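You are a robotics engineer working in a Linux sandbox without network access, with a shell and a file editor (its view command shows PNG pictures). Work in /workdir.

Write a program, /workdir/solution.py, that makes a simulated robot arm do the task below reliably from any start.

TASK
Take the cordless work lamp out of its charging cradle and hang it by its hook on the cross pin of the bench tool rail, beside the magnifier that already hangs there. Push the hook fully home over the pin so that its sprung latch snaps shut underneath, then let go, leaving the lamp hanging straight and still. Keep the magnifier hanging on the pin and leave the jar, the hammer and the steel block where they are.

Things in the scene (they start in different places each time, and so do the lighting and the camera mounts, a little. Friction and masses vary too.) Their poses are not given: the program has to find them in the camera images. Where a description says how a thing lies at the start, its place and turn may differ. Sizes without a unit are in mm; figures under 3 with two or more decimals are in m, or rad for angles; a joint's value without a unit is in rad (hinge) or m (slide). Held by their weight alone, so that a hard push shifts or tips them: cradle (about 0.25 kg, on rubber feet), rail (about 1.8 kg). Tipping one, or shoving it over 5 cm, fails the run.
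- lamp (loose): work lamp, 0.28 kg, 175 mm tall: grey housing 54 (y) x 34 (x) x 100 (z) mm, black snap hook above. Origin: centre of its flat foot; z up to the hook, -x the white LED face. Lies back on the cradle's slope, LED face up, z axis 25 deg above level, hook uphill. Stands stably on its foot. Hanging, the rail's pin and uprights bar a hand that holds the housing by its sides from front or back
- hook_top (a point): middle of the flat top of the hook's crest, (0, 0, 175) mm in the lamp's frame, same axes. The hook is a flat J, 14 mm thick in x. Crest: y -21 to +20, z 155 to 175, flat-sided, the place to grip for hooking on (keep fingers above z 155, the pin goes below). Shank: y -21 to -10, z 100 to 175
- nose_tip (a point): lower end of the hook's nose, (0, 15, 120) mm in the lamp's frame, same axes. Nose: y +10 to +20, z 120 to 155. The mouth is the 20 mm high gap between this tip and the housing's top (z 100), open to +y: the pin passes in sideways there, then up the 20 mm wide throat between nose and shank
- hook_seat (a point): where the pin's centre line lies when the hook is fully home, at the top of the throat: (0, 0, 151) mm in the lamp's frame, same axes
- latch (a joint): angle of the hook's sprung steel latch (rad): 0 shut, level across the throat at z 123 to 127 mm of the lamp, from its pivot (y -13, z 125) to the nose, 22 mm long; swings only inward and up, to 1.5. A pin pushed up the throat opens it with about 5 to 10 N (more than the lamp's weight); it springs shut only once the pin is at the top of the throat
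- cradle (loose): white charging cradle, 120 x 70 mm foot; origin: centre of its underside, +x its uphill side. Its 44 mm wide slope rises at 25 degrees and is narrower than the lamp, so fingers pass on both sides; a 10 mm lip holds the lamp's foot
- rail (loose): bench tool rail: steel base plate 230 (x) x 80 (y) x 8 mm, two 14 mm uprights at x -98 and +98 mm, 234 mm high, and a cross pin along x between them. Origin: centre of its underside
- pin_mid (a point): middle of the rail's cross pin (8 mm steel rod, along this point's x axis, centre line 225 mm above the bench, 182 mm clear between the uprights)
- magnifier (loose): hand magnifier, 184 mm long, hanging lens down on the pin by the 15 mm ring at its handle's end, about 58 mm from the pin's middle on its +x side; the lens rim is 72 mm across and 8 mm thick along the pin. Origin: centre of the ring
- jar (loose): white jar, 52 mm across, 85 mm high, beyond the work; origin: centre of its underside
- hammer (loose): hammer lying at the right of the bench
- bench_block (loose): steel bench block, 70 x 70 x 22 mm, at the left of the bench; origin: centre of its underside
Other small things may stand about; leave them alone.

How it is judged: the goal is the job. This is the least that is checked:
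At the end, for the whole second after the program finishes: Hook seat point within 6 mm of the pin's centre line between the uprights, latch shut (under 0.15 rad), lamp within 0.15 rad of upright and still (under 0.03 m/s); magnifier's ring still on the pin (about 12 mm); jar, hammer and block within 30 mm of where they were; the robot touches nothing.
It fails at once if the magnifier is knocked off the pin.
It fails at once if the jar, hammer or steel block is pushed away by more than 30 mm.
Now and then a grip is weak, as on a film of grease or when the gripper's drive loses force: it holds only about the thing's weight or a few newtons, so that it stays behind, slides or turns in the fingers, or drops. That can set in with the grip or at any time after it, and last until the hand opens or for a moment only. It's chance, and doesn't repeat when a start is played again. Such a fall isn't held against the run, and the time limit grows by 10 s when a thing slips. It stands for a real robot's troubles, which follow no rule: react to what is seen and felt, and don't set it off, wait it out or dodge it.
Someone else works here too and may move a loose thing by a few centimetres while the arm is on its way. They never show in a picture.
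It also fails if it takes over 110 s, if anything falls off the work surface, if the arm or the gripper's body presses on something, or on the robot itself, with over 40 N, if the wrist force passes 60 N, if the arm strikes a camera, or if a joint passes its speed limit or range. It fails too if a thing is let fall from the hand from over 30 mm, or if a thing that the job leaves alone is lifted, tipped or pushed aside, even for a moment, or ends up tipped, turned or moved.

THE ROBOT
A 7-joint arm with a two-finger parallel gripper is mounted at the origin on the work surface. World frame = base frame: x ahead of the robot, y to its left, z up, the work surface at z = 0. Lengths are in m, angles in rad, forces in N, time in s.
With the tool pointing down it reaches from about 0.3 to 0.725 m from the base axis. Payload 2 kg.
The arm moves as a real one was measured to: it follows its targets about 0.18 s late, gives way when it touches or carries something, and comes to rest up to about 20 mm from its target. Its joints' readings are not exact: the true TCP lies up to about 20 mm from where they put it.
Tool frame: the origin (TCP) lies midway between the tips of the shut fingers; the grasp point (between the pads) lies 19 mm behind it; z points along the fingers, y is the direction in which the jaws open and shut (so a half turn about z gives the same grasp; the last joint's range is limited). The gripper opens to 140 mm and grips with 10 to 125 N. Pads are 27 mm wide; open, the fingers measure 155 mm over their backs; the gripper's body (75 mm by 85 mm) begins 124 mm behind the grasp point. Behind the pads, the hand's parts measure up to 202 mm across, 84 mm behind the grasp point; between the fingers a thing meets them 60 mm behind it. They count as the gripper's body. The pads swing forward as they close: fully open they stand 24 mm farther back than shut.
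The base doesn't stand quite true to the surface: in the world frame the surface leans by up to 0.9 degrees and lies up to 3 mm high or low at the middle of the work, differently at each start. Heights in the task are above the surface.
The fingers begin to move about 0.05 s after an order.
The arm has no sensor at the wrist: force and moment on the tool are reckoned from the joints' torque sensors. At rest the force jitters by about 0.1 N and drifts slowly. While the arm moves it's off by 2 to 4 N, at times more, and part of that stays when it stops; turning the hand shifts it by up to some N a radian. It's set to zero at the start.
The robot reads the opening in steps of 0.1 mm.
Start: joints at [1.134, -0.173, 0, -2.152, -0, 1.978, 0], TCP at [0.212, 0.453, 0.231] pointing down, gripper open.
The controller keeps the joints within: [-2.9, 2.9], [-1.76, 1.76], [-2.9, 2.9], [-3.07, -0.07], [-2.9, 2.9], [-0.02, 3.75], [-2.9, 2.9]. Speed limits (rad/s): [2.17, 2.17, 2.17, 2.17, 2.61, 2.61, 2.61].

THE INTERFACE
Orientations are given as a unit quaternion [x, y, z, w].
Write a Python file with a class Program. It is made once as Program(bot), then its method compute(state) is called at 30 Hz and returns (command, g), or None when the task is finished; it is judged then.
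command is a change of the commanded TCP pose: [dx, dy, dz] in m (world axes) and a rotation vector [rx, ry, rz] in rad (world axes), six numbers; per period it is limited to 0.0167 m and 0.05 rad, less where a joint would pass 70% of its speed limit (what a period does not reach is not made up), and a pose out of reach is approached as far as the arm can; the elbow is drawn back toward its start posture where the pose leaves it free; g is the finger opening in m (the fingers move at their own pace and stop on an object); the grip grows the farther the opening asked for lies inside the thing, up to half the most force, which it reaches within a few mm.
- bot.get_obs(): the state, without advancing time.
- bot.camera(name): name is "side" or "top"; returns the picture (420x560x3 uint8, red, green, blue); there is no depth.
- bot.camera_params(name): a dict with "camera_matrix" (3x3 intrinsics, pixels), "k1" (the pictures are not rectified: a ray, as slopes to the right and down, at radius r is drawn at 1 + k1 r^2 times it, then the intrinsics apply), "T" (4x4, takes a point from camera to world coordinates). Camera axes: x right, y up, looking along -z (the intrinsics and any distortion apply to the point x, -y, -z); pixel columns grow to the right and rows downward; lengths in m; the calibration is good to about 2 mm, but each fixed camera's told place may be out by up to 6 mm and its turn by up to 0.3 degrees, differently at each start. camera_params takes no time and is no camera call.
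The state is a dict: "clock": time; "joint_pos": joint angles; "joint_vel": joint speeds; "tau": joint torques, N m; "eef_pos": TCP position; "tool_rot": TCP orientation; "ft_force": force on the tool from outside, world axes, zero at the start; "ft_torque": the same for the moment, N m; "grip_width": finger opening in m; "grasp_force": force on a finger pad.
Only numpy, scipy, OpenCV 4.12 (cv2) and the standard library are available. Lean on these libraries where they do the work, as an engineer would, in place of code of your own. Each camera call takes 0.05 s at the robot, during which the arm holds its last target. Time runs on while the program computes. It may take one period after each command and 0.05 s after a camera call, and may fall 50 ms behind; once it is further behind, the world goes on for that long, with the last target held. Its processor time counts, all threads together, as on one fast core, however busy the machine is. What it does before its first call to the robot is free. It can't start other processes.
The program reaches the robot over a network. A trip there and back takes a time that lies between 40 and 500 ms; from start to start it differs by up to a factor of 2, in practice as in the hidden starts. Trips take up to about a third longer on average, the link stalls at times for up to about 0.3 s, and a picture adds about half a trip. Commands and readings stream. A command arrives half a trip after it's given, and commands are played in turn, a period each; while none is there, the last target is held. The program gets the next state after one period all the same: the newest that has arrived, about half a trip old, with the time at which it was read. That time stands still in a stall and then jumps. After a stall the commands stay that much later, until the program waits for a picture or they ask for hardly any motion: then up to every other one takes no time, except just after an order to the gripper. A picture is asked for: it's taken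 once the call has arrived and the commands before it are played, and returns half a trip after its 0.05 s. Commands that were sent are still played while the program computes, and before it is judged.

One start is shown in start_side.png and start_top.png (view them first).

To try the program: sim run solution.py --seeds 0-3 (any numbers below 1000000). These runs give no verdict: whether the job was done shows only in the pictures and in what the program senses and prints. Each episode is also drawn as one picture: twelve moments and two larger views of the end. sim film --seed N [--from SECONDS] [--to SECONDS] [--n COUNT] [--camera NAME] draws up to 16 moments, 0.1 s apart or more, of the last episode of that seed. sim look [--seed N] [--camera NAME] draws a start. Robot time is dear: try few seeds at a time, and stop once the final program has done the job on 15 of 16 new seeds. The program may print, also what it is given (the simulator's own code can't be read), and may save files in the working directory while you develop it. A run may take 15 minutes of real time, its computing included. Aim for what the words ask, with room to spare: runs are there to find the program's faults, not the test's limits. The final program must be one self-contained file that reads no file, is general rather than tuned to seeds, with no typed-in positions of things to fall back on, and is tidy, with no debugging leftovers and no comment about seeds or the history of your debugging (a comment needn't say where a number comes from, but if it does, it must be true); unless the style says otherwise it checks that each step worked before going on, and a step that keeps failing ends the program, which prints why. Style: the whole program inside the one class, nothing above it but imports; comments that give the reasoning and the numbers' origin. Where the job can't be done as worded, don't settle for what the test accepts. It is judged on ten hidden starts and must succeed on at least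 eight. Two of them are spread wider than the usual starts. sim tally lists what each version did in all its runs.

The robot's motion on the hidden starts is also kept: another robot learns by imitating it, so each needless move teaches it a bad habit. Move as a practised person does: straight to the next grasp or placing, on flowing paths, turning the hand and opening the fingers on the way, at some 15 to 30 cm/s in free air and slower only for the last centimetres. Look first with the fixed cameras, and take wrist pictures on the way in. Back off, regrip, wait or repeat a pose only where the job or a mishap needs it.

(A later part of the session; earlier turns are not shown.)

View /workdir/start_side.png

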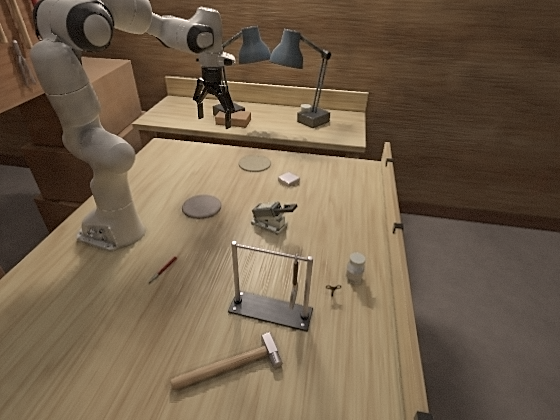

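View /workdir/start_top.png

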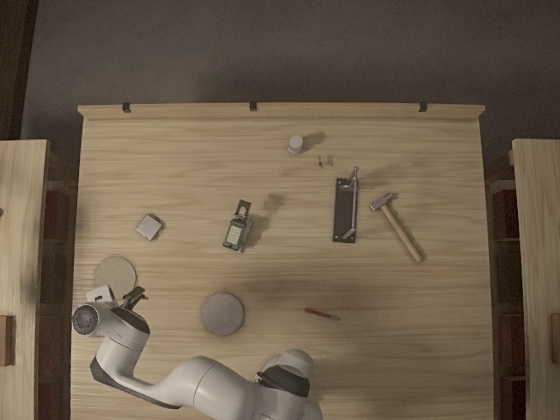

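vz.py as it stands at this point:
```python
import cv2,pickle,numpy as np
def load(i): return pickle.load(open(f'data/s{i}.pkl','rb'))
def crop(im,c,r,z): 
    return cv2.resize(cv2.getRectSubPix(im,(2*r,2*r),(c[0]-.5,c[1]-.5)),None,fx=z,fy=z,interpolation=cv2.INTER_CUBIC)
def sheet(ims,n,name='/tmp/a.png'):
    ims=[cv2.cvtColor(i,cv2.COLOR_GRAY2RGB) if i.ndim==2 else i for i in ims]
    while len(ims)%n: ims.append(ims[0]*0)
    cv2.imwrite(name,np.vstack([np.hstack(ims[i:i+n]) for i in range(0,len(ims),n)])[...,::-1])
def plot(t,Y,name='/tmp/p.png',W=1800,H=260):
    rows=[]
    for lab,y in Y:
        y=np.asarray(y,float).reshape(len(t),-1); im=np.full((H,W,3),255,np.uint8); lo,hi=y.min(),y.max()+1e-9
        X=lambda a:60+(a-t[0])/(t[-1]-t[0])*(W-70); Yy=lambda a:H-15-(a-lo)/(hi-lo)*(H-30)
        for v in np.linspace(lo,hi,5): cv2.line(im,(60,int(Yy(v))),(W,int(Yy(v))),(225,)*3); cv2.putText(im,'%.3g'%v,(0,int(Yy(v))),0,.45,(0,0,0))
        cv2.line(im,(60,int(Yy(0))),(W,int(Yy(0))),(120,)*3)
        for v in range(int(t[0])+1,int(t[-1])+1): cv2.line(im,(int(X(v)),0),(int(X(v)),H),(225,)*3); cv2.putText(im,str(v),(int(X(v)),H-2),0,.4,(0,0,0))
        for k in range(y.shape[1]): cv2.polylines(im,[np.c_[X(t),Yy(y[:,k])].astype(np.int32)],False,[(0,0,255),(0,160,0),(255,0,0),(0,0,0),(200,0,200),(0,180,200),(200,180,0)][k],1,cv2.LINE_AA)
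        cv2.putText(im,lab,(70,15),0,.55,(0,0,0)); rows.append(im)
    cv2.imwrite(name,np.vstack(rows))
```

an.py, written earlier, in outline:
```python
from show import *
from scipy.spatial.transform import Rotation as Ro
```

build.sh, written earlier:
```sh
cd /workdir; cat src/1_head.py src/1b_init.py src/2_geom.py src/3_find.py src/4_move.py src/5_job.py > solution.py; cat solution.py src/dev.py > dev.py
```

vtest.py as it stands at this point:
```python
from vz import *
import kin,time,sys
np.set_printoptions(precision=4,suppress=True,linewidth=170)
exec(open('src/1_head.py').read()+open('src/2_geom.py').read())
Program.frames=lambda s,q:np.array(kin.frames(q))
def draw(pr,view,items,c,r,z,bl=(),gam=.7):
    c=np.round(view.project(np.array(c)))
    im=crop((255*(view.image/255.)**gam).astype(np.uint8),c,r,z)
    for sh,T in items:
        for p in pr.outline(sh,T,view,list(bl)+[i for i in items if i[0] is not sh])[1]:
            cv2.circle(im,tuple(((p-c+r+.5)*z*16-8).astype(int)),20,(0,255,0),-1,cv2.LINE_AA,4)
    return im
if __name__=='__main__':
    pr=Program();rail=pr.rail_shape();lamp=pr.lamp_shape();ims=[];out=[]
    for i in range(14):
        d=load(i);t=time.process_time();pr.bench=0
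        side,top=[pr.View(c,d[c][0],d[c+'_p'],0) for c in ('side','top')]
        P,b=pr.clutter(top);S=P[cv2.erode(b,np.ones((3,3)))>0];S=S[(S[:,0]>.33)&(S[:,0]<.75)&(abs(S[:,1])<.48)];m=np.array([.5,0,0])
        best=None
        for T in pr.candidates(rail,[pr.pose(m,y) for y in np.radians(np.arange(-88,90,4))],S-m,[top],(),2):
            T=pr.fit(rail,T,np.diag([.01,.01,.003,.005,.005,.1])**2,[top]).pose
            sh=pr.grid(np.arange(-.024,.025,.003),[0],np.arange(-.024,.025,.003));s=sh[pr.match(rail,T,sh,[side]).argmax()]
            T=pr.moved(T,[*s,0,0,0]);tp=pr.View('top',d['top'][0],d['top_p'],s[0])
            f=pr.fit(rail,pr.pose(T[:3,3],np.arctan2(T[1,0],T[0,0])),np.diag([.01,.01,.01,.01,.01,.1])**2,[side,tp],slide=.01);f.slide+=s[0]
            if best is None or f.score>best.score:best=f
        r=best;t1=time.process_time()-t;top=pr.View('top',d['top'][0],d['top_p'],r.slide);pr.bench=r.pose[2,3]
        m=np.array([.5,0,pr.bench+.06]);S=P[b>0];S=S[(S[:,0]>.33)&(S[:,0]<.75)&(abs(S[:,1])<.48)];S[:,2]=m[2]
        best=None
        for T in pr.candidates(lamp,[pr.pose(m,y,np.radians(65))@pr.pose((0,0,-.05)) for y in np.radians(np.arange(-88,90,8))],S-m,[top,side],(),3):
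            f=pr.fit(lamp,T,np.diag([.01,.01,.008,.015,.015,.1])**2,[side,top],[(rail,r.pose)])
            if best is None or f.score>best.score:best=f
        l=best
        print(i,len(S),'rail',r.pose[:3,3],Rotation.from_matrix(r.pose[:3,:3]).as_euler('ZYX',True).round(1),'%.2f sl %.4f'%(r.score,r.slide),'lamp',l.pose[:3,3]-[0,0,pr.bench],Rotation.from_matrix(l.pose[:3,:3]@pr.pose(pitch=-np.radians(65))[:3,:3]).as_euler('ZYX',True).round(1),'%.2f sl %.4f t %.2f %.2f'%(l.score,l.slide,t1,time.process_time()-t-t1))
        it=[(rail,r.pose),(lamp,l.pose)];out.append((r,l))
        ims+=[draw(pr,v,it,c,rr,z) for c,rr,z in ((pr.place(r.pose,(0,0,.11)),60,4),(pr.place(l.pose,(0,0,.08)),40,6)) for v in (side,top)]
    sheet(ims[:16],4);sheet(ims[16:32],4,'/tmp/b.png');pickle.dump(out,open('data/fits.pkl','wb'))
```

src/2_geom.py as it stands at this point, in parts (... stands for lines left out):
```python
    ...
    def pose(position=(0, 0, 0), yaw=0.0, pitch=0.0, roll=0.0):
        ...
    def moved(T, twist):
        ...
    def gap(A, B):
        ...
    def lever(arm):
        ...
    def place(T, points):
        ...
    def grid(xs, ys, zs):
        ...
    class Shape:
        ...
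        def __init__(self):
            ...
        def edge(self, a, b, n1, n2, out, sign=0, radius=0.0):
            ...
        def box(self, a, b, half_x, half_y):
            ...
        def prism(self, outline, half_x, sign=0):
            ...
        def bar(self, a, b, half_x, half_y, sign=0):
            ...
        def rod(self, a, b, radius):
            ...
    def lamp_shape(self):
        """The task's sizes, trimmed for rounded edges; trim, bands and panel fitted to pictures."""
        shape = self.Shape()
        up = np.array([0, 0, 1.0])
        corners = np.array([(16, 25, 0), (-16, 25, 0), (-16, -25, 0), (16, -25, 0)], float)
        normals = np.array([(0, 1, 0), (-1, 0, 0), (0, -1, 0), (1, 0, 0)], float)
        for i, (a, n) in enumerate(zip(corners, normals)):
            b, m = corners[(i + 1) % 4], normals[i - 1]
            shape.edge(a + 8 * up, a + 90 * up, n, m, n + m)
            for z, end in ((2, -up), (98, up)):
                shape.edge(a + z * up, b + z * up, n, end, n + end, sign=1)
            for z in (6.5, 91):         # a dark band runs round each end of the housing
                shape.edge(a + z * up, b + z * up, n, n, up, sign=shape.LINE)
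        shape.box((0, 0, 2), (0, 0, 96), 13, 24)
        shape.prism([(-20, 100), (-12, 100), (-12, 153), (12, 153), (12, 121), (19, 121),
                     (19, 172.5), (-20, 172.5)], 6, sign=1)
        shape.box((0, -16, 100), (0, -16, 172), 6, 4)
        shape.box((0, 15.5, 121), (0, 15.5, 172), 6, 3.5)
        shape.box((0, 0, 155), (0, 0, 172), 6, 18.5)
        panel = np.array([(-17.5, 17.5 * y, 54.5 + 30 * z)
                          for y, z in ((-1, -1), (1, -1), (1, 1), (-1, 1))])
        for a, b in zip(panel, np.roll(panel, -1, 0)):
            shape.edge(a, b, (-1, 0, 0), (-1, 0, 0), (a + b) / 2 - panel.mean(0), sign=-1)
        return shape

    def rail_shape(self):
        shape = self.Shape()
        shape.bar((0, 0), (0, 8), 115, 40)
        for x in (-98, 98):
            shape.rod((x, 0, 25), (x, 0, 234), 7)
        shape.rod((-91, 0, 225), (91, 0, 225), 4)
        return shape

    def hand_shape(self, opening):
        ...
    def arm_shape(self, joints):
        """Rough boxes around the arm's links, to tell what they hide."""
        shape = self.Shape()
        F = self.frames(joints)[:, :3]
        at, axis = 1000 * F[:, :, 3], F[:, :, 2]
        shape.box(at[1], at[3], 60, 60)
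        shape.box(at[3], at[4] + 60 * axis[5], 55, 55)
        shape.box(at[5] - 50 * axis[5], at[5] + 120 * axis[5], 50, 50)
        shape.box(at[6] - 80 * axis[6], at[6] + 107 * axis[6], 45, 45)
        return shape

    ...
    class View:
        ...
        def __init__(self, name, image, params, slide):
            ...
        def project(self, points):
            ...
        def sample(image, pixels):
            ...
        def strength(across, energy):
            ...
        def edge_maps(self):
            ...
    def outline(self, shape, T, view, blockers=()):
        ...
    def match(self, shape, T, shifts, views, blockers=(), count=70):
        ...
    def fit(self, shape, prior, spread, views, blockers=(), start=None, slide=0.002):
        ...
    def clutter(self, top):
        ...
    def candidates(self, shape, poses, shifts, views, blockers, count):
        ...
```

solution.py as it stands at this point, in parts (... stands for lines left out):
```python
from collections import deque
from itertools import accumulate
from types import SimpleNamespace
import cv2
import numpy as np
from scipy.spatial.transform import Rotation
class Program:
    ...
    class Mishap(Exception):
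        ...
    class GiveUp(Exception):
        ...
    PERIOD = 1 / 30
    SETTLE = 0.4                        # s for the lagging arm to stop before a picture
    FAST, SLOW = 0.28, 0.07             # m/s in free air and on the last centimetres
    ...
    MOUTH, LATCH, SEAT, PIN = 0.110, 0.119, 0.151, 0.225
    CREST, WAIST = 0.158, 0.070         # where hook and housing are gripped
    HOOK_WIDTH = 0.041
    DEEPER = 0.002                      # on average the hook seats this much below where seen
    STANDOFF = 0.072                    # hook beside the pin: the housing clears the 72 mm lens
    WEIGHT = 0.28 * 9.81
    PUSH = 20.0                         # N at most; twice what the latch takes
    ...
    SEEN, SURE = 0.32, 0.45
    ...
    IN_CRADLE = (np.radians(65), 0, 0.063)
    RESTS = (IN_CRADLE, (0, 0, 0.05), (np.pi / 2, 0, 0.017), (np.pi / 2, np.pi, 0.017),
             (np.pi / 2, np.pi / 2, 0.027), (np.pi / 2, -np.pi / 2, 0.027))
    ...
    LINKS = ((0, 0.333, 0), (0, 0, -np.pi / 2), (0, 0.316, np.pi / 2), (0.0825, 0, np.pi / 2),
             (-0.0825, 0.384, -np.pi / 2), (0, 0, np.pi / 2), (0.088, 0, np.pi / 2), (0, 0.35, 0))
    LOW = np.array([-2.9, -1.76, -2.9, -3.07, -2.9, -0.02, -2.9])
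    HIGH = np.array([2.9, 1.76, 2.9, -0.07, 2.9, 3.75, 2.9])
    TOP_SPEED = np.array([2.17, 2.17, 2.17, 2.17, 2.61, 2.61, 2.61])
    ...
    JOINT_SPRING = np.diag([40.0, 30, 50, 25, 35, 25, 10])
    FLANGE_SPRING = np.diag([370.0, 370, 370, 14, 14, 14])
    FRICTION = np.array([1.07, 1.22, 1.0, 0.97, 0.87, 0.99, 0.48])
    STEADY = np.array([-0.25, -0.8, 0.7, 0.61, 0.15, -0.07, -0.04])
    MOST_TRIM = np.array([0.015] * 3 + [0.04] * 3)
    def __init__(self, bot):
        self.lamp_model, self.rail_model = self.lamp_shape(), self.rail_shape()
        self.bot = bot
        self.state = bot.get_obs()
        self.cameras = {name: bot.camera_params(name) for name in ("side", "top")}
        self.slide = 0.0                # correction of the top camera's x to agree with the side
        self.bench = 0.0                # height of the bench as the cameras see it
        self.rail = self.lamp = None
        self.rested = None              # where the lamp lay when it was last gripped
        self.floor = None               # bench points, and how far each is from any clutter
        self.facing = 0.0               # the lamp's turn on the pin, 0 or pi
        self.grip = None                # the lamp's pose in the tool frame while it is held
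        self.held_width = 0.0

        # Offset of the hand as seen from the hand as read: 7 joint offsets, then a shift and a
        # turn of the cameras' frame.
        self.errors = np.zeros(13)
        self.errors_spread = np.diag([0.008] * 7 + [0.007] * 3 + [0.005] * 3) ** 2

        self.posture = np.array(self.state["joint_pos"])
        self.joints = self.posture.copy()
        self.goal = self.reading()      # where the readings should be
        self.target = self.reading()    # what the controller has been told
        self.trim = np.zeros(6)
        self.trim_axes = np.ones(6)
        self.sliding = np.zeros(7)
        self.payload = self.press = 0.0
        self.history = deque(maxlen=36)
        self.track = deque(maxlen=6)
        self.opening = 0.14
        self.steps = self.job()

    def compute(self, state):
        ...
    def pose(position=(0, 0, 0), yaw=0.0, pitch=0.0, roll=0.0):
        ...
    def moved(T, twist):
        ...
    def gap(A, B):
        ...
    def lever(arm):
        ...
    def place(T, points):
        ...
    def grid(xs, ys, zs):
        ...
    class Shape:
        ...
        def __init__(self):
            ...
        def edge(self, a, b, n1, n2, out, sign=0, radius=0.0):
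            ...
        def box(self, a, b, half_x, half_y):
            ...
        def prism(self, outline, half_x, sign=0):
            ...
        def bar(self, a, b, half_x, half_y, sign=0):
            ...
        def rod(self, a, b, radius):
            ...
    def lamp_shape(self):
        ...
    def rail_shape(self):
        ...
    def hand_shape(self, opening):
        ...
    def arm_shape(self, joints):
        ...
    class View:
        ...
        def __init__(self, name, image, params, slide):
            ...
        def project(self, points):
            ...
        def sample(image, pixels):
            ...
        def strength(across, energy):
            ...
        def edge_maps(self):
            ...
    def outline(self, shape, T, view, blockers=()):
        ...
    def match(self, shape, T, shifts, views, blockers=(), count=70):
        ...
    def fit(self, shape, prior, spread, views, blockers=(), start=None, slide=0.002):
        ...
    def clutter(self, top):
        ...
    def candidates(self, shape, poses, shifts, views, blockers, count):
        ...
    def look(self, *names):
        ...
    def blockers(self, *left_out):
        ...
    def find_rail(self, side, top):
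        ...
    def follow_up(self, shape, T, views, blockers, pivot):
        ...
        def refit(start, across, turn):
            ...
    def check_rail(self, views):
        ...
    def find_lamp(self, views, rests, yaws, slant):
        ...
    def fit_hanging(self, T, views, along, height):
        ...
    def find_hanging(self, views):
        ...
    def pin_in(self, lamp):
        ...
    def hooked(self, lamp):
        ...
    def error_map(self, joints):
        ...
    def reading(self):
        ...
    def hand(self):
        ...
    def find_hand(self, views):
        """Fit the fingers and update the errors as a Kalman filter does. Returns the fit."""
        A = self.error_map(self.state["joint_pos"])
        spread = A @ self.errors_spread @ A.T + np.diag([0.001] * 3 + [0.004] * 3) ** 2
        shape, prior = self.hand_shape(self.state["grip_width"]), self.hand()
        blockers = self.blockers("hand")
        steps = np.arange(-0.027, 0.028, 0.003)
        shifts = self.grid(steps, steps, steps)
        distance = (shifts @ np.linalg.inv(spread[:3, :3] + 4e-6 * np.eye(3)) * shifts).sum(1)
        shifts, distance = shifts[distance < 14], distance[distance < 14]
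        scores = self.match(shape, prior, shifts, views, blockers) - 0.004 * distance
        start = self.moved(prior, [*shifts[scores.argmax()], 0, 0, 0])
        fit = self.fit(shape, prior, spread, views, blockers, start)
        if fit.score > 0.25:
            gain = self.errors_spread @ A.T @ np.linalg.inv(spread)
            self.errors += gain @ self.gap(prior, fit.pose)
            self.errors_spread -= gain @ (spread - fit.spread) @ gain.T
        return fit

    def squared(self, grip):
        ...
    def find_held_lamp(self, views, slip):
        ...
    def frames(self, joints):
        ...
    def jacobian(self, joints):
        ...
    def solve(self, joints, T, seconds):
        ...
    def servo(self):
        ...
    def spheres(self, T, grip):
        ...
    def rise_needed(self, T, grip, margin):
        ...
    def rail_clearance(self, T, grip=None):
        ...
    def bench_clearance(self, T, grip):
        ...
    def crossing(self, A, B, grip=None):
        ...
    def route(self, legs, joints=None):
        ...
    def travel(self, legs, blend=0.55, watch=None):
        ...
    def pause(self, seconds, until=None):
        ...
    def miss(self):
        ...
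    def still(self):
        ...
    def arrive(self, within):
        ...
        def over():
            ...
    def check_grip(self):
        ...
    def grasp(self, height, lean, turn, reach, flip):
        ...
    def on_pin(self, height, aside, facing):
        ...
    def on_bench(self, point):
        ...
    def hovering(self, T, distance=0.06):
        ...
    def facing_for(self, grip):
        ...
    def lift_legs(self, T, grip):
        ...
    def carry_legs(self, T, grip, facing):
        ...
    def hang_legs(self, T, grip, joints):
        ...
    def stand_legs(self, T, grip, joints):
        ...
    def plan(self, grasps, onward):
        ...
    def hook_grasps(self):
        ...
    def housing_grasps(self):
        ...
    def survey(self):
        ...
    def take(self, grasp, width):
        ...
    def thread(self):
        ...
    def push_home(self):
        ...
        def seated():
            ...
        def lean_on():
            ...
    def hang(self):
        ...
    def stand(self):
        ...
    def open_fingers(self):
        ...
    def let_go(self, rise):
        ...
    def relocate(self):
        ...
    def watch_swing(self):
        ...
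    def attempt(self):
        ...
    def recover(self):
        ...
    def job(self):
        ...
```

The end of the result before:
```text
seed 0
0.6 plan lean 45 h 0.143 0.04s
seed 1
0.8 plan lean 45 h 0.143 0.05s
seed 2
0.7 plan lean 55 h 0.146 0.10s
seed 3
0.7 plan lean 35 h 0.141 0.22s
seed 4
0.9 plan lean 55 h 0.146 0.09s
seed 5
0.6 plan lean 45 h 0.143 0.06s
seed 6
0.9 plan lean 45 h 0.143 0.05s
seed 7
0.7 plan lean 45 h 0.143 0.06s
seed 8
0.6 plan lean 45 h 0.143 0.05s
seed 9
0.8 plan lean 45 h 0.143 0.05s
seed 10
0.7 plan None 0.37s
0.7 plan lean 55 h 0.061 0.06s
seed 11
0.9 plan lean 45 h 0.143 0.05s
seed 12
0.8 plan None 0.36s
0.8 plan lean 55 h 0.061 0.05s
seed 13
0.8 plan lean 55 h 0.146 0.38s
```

```bash
cd /workdir; cat > o2.py <<'E'
from vz import *
import solution,numpy as np
np.set_printoptions(precision=2,suppress=True)
class Bot:
    def __init__(s,d): s.d=d
    def get_obs(s): return s.d['obs']
    def camera(s,n): return s.d[n][0]
    def camera_params(s,n): return s.d[n+'_p']
if __name__=='__main__':
  for i in (10,12,13,3):
    p=solution.Program(Bot(load(i)));p.survey()
    for g in p.hook_grasps()[:10]:
        T=p.lamp@g;r=p.route(p.crossing(p.hand(),p.hovering(T))+[(T,.07)])
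        legs=r and p.hang_legs(T,np.linalg.inv(g),r.joints);a=legs and p.route(legs,r.joints)
        print(i,round(np.degrees(np.arccos(-g[2,2]))),r and (round(r.room,2),r.joints),a and (round(a.room,2),a.joints))
E
python3 o2.py | grep -v "None None"; sim run dev.py --seeds 10-13 | grep -v "  rail 0\|drawn"
```

```text
10 45 (np.float64(0.45), array([-0.08,  0.67, -0.22, -1.34,  0.07,  1.66, -0.22])) (np.float64(0.05), array([ 0.25, -0.6 ,  0.04, -3.02,  0.27,  3.21, -0.2 ]))
10 50 (np.float64(0.69), array([-0.04,  0.57, -0.26, -1.51,  0.09,  1.81, -0.24])) None
10 40 (np.float64(0.03), array([-0.1 ,  0.8 , -0.2 , -1.13,  0.06,  1.49, -0.21])) (np.float64(0.12), array([ 0.19, -0.61,  0.08, -2.95,  0.23,  3.04, -0.17]))
10 55 (np.float64(0.82), array([-0.01,  0.47, -0.29, -1.67,  0.1 ,  1.95, -0.25])) None
10 60 (np.float64(0.79), array([ 0.02,  0.39, -0.31, -1.8 ,  0.12,  2.09, -0.27])) None
10 65 (np.float64(0.76), array([ 0.05,  0.32, -0.34, -1.93,  0.14,  2.23, -0.29])) None
12 50 (np.float64(0.25), array([ 0.34,  0.79, -0.09, -1.14,  0.21,  1.73,  0.62])) None
12 55 (np.float64(0.51), array([ 0.4 ,  0.69, -0.12, -1.31,  0.19,  1.87,  0.64])) None
12 60 (np.float64(0.7), array([ 0.45,  0.61, -0.15, -1.45,  0.14,  2.  ,  0.66])) None
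12 65 (np.float64(0.85), array([ 0.5 ,  0.55, -0.17, -1.57,  0.09,  2.12,  0.71])) None
13 50 (np.float64(0.09), array([ 0.45,  0.83, -0.08, -1.07,  0.17,  1.65,  0.43])) (np.float64(0.3), array([ 0.72, -0.22, -1.23, -2.67,  0.09,  3.45, -0.33]))
13 55 (np.float64(0.45), array([ 0.5 ,  0.71, -0.11, -1.28,  0.15,  1.82,  0.44])) (np.float64(0.12), array([ 0.94, -0.2 , -1.5 , -2.71, -0.1 ,  3.63, -0.19]))
13 60 (np.float64(0.68), array([ 0.55,  0.61, -0.14, -1.45,  0.13,  1.97,  0.46])) None
13 65 (np.float64(0.87), array([ 0.59,  0.53, -0.16, -1.59,  0.09,  2.11,  0.49])) None
3 45 (np.float64(0.75), array([ 0.65,  0.51, -0.15, -1.58,  0.05,  1.75, -0.06])) (np.float64(0.0), array([-0.2 , -0.72, -0.41, -3.07,  0.01,  3.16, -0.38]))
3 50 (np.float64(0.93), array([ 0.66,  0.42, -0.16, -1.73,  0.05,  1.89, -0.06])) None
3 40 (np.float64(0.52), array([ 0.63,  0.61, -0.13, -1.42,  0.05,  1.61, -0.06])) (np.float64(0.08), array([-0.25, -0.71, -0.34, -2.99,  0.01,  3.01, -0.34]))
3 55 (np.float64(0.92), array([ 0.68,  0.33, -0.17, -1.86,  0.05,  2.03, -0.06])) None
3 35 (np.float64(0.21), array([ 0.6 ,  0.73, -0.11, -1.24,  0.05,  1.46, -0.05])) (np.float64(0.15), array([-0.28, -0.68, -0.29, -2.92, -0.  ,  2.87, -0.3 ]))
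3 60 (np.float64(0.9), array([ 0.7 ,  0.25, -0.18, -1.99,  0.05,  2.16, -0.06])) None
3 65 (np.float64(0.87), array([ 0.71,  0.18, -0.19, -2.1 ,  0.04,  2.3 , -0.06])) None
seed 10: ran (31.11 s, 2.31 s of it while the program computed)
  peaks (forces smoothed over 0.04 s; joint_speed as a share of its limit): {'wrist_N': 10.59, 'joint_speed': 0.67}
  printed:
    0.7  rail [478.4 111.1   6.6  13.7   0.4   0.4]
    0.7  lamp 0.60 sup 102 [ 445.3 -149.6   46.2   -2.7   65.3    0.9]
    0.7  hand 0.54 innov [-8.8 -3.8  3.8 -5.5  2.9 12.3] tot [-8.8 -3.8  3.8 -5.5  2.9 12.3]
    0.7 plan None 0.38s
    0.7 plan lean 55 h 0.061 0.06s
    5.9 look ('side',) miss [-5.6  0.4  0.8]
    5.9  hand 0.44 innov [ 0.9  7.  -0.1  1.4  2.5  3.9] tot [-3.5  9.   3.3  4.9  8.7 15.2]
    5.9   lamp 0.52 [ 0.1 -0.   0.   0.   0.1  0.2]
    14.0 plan lean 55 h 0.146 0.10s
    15.5 look ('side',) miss [1.6 0.4 7.9]
    15.5  hand 0.50 innov [-1.2 -0.7 -3.   8.9  3.  -7.8] tot [-4.1 11.4  0.8 13.   4.  10.7]
    15.5   lamp 0.48 [-1.2 -1.1 -0.6  0.3  0.  -0.6]
    20.5 look ('top', 'side') miss [ 5.4 -0.5 -5.1]
    20.5  hand 0.43 innov [-0.8  1.7 -3.4  1.2 -1.1 -2.3] tot [-5.8  8.3 -3.6  5.2  6.8  7.8]
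    20.5  held True w 39.2 change [-0.5 -0.1  2.5 -0.1  1.  -0. ]
    22.7 push from [-6.5 -4.2 37.6  0.1  0.1 -0.4]
    24.6 pushed True [-5.7 -2.2 -0.1  0.5 -0.1 -0.4] [-0.3  0.3 11.1]
    26.9 look ('side',) miss [1.3 6.  0.5]
    26.9  hanging 0.78 [  0.  151.8]
    29.7 feet [-7.7 -8.5 -8.4 -8.4 -7.9] [5.6 2.6 4.  2.  3.7]
    The lamp hangs on the pin, latched and still.
    log 720452
seed 11: ran (24.07 s, 1.63 s of it while the program computed)
  peaks (forces smoothed over 0.04 s; joint_speed as a share of its limit): {'wrist_N': 14.74, 'joint_speed': 0.54}
  printed:
    0.9  rail [491.6 170.5  -3.1 -14.7  -0.2  -0.1]
    0.9  lamp 0.48 sup 63 [ 393.1 -310.7   40.2  -11.4   65.3   -0.1]
    0.9  hand 0.51 innov [-12.1  -6.3   0.8  -7.3   5.6  16.7] tot [-12.1  -6.3   0.8  -7.3   5.6  16.7]
    0.9 plan lean 45 h 0.143 0.06s
    6.6 look ('side',) miss [-5.3 -1.   1.9]
    6.6  hand 0.55 innov [ 3.6 -2.1  0.2 -0.1 -3.   2.7] tot [ 0.6  0.4  0.2 10.4  3.4 15.7]
    6.6   lamp 0.51 [-0.1  0.2  0.1 -0.  -0.1 -0.8]
    13.1 look ('top', 'side') miss [ 4.  -3.2  3.3]
    13.1  hand 0.45 innov [-1.4  4.9 -5.9  1.4  2.9 -1.3] tot [-7.   0.2 -6.6 -3.1 10.4 10.9]
    13.1  held True w 39.1 change [-4.8  0.4  4.2 -0.2 -2.3  0.3]
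    15.2 push from [-1.6 -4.1 39.  -0.1 -0.2 -0.1]
    17.4 pushed True [-1.   1.7 -1.1 -0.1  0.4  0. ] [-4.9 -0.2 12.4]
    19.8 look ('side',) miss [ 2.9 -0.5  1. ]
    19.8  hanging 0.64 [ -0.  149.1]
    22.6 feet [-1.6 -1.3 -1.2 -1.4] [2.1 1.6 0.4 0.7]
    The lamp hangs on the pin, latched and still.
    log 713117
seed 12: ran (31.55 s, 2.54 s of it while the program computed)
  peaks (forces smoothed over 0.04 s; joint_speed as a share of its limit): {'wrist_N': 14.67, 'joint_speed': 0.53}
  printed:
    0.8  rail [ 413.  -113.9   -9.2  -15.3   -0.1    0.4]
    0.8  lamp 0.64 sup 117 [508.  295.1  36.3 -23.1  64.4  -0.6]
    0.8  hand 0.48 innov [-15.   -7.5  -1.8  -7.6   4.7  11.4] tot [-15.   -7.5  -1.8  -7.6   4.7  11.4]
    0.8 plan None 0.37s
    0.8 plan lean 55 h 0.061 0.06s
    5.0 look ('side',) miss [-2.3 -3.   2.2]
    5.0  hand 0.57 innov [-1.1  4.4 -1.6 -0.5  2.2  5.5] tot [-15.7   3.4  -3.2   0.3  12.1  16. ]
    5.0   lamp 0.60 [-0.   0.   0.  -0.1 -0.   0.2]
    12.9 plan lean 25 h 0.139 0.24s
    15.3 look ('side',) miss [-3.8 -3.5  3.2]
    15.3  hand 0.56 innov [-0.2 -3.9  0.5 -0.5  5.  -5.1] tot [-12.5  -0.3  -3.6  -3.4  15.5   9.2]
    15.3   lamp 0.63 [-5.1  7.6  0.1 -0.2 -0.4 33.8]
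    21.8 look ('top', 'side') miss [1.4 1.  0.7]
    21.8  hand 0.38 innov [-1.4 13.2 -7.5  8.2 -1.1  1.1] tot [ -9.8  14.1 -11.4  12.5  13.3  14.4]
    21.8  held True w 39.3 change [ 7.5 -0.1 12.2  0.   0.4 -0.5]
    23.8 push from [-2.5 -3.4 40.4 -0.1 -0.3 -0.1]
    25.4 pushed True [ 2.5 -0.   3.7  0.1 -0.4 -0.1] [-4.8  2.5 11.9]
    27.7 look ('side',) miss [ 3.9 -1.  -5.3]
    27.7  hanging 0.61 [ -0.1 145. ]
    30.1 feet [7.  7.  7.1 6.9] [-1.7 -3.8 -1.7 -3.6]
    The lamp hangs on the pin, latched and still.
    log 710672
seed 13: ran (35.28 s, 1.98 s of it while the program computed)
  peaks (forces smoothed over 0.04 s; joint_speed as a share of its limit): {'wrist_N': 10.29, 'joint_speed': 0.53}
  printed:
    0.8  rail [ 558.2 -294.3   -7.   -19.9    0.5    0.1]
    0.8  lamp 0.65 sup 123 [462.1 315.4  41.7  -4.4  65.7  -0.9]
    0.8  hand 0.56 innov [-10.8  -4.4   2.3  -7.3   4.7  14.2] tot [-10.8  -4.4   2.3  -7.3   4.7  14.2]
    0.8 plan lean 55 h 0.146 0.43s
    5.2 look ('side',) miss [-3.1 -4.5  1.5]
    5.2  hand 0.50 innov [-0.5 -2.5 -2.1  0.3  9.5  3. ] tot [-10.8  -0.7  -0.3   1.3  19.4  15.6]
    5.2   lamp 0.65 [-0.2  0.   0.1 -0.   0.  -0.3]
    13.1 look ('top', 'side') miss [-1.3 -4.4 -4.5]
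    13.1  hand 0.49 innov [-4.7  7.7 -9.3  6.  -0.1 -3.1] tot [-4.9  9.6 -8.7  4.5 14.4 13.5]
    13.1  held True w 40.2 change [-7.6  0.1  4.6 -0.5 -0.2 -3.3]
    15.1 push from [-0.4 -3.7 39.1 -0.3  0.3 -0.6]
    17.0 pushed True [ 1.   0.4  0.1  0.2 -0.7  1.2] [2.3 2.2 9.5]
    19.5 look ('side',) miss [ 2.8 -2.2  1.7]
    19.5  hanging 0.65 [ -0.1 145.9]
    33.8 feet [2.8 3.9 3.2 3.3 3.1 3.5 3.4 3.6 3.5 3.4 3.4 3.5 3.3 3.3 3.5 3.2 3.1 3.4 3.2 3.2 3.3 3.3] [ 1.  -1.8  9.  -2.5 -5.1  1.5  5.7  4.   4.3  0.3 -3.2  4.2 -5.7 -7.7  0.6 -8.6 -9.  -3.6 -8.2 -7.8 -5.7 -6.3]
    The lamp hangs on the pin, latched and still.
    log 731934
4 run
```

```bash
cd /workdir; sim film --seed 12 --from 5 --to 24 --n 16 --camera side; cat > an5.py <<'E'
from an import *
ims=[]
for s in range(2,10):
    L,pics,cams,slide=getlog(K[s]);p=pics[1];T=dict(p['items'])['hand'];st=p['state']
    ims.append(draw(P.View('top',p['img']['top'],cams['top'],slide),[(pr.hand_shape(st['grip_width']),T)],pr.place(T,(0,0,-.15)),80,3,[(pr.arm_shape(st['joint_pos']),np.eye(4))]))
sheet(ims,4)
E
python3 an5.py; ls -t pics | head -3
```

View /tmp/a.png

```text
picture: /workdir/pics/part_0_12.png
part_0_12.png
film_32_13.png
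film_32_12.png
```

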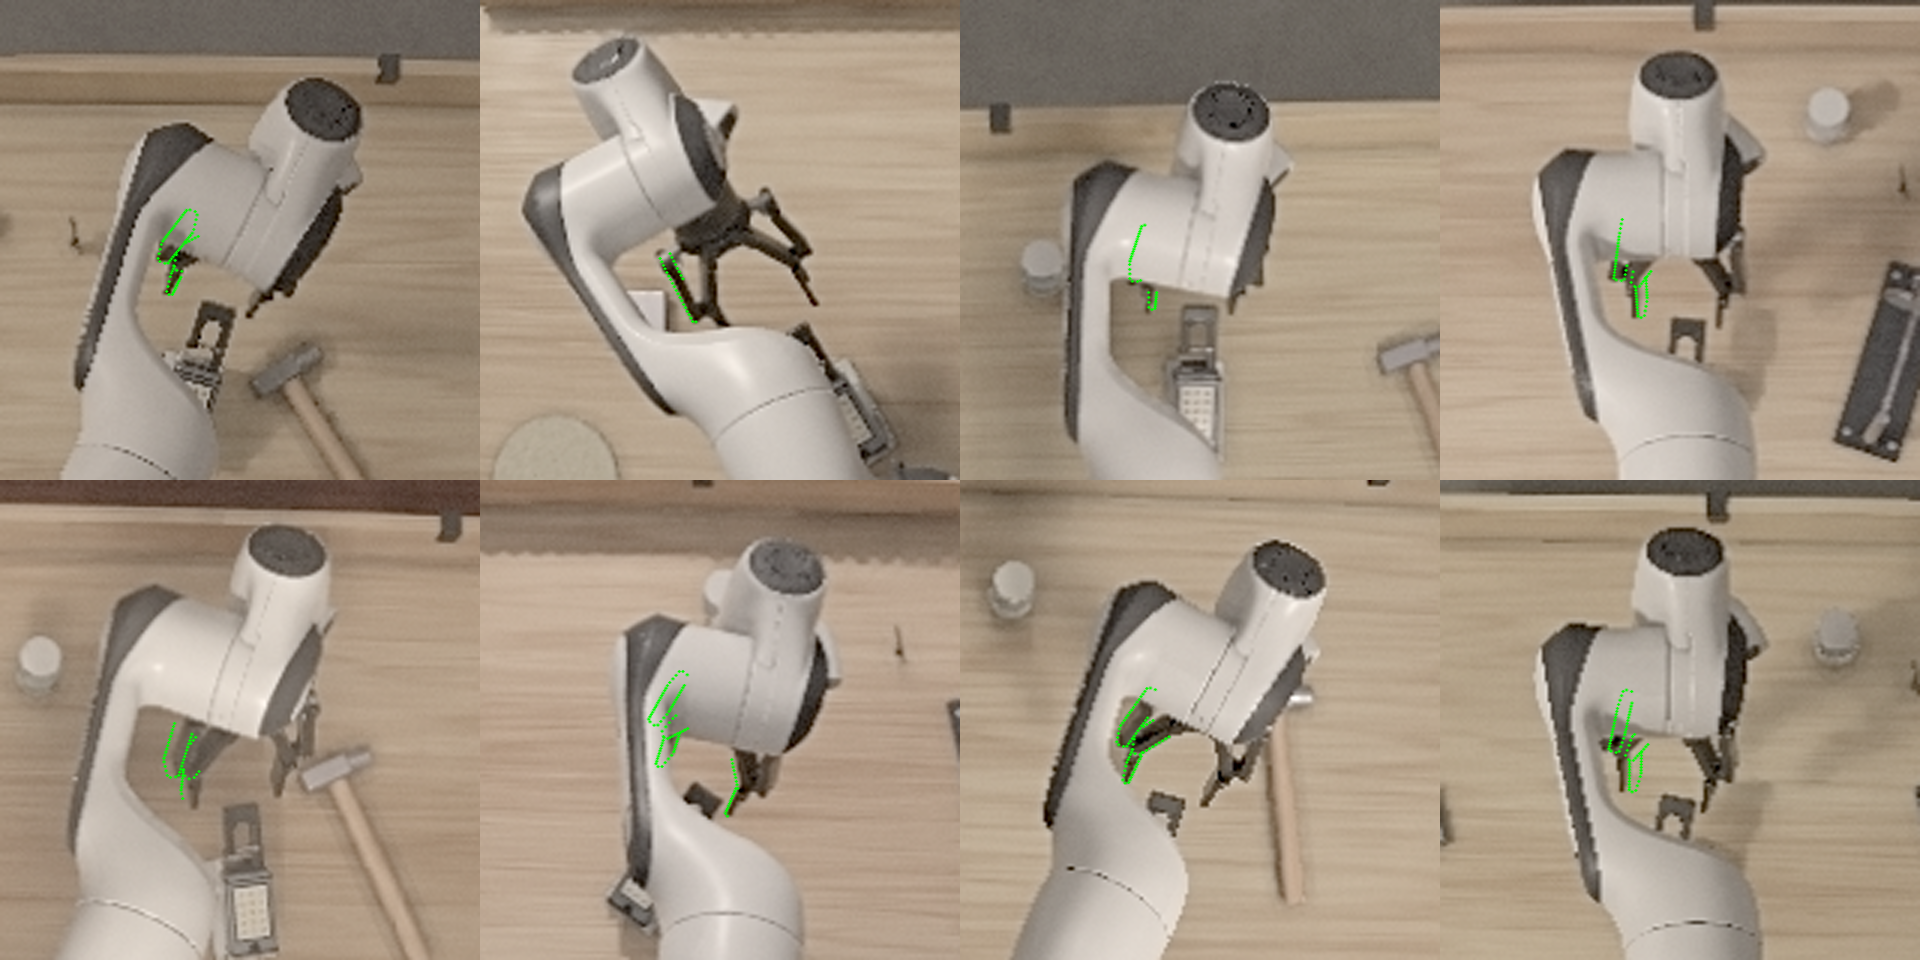

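```bash
cd /workdir; python3 - <<'E'
s=open('src/2_geom.py').read()
a=s.index('        shape.box(at[1], at[3], 60, 60)');b=s.index('        return shape',a)
s=s[:a]+'''        wrist, along, across = at[5], axis[4], axis[5]
        shape.box(at[1], at[3], 60, 60)
        shape.box(wrist - 420 * along, wrist - 190 * along, 55, 55)
        # The forearm's last part is a narrow bridge to one side; the fingers show through the gap.
        shape.box(wrist - 220 * along - 50 * across, wrist - 140 * along - 95 * across, 32, 32)
        shape.box(wrist - 160 * along - 95 * across, wrist - 105 * across, 28, 28)
        shape.box(wrist - 125 * across, wrist + 50 * across, 46, 46)
'''+'''        shape.box(at[6] - 80 * axis[6], at[6] + 107 * axis[6], 42, 42)
'''+s[b:]
open('src/2_geom.py','w').write(s)
E
sh build.sh; cat > an5.py <<'E'
from an import *
ims=[];pr.held_width=.041
for s in range(2,10):
    L,pics,cams,slide=getlog(K[s]);p=pics[1];st=pr.state=p['state'];b=p['before'];pr.errors=b['errors'].copy();pr.errors_spread=b['errors_spread'].copy();pr.rail=b['rail'];pr.lamp=b['lamp'];pr.grip=None
    V=[P.View(n,im,cams[n],slide*(n=='top')) for n,im in p['img'].items()];f=pr.find_hand(V);A=pr.arm_shape(st['joint_pos'])
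    l=pr.follow_up(pr.lamp_model,pr.lamp,V,pr.blockers('lamp'),(0,0,.05));r=pr.follow_up(pr.rail_model,pr.rail,V,pr.blockers('rail'),(0,0,0))
    pr.state=next(l for l in L if l['rel'] is not None)['st'];g0=np.linalg.inv(pr.hand())@l.pose@pr.pose((0,0,.157));pr.state=st
    q=pics[2];pr.state=q['state'];pr.grip=pr.squared(q['before']['grip']);h=pr.hand();pr.find_held_lamp([P.View(n,im,cams[n],slide*(n=='top')) for n,im in q['img'].items()],.024)
    print(s,'hand %.2f lamp %.2f rail %.2f'%(f.score,l.score,r.score),pr.gap(dict(p['items'])['hand'],f.pose)[:3]*1e3,'pick err',(pr.grip@pr.pose((0,0,.157))-g0)[[0,2],3]*1e3,'next innov',pr.gap(h,pr.hand())[:3]*1e3)
    c=pr.place(f.pose,(0,0,-.15));im=draw(V[0],[(pr.hand_shape(st['grip_width']),f.pose),(pr.lamp_model,l.pose)],c,80,3,[(A,np.eye(4))]);c=np.round(V[0].project(c))
    for B,h in A.boxes: cv2.polylines(im,[cv2.convexHull(((V[0].project(pr.place(B,pr.grid([-1,1],[-1,1],[-1,1])*h))-c+80)*3).astype(np.int32))],True,(255,0,0))
    ims.append(im)
sheet(ims,4)
E
python3 an5.py
```

View /tmp/a.png

View /workdir/pics/part_0_12.png

```text
2 hand 0.59 lamp 0.63 rail 0.57 [-0.2  2.7 -2.7] pick err [3.3 0.7] next innov [ 0.7 -3.9 -4.7]
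3 hand 0.60 lamp 0.62 rail 0.67 [-0.1 -0.3  0.3] pick err [-0.5 -0.7] next innov [ 1.5 -2.7  5.5]
4 hand 0.58 lamp 0.55 rail 0.70 [-0.8  4.1 -5. ] pick err [0.3 1.3] next innov [-0.4  1.5 -2.4]
5 hand 0.59 lamp 0.58 rail 0.73 [-0.7  7.1 -2.6] pick err [-1.8 -0.2] next innov [-3.1 -1.8 -1.8]
6 hand 0.56 lamp 0.57 rail 0.67 [ 1.2 -6.3  6.2] pick err [1.  1.4] next innov [-0.6 -2.3 -1.8]
7 hand 0.60 lamp 0.55 rail 0.64 [ 0.4 -1.9  1.6] pick err [0.4 0.3] next innov [ 0.   0.5 -1.8]
8 hand 0.55 lamp 0.58 rail 0.66 [-0.2  1.1 -1. ] pick err [-0.5 -0.7] next innov [ 0.2 -3.2 -2.4]
9 hand 0.54 lamp 0.53 rail 0.68 [ 0.5 11.5 -2.1] pick err [ 1.2 -1. ] next innov [-3.3  0.6 -3.2]
```

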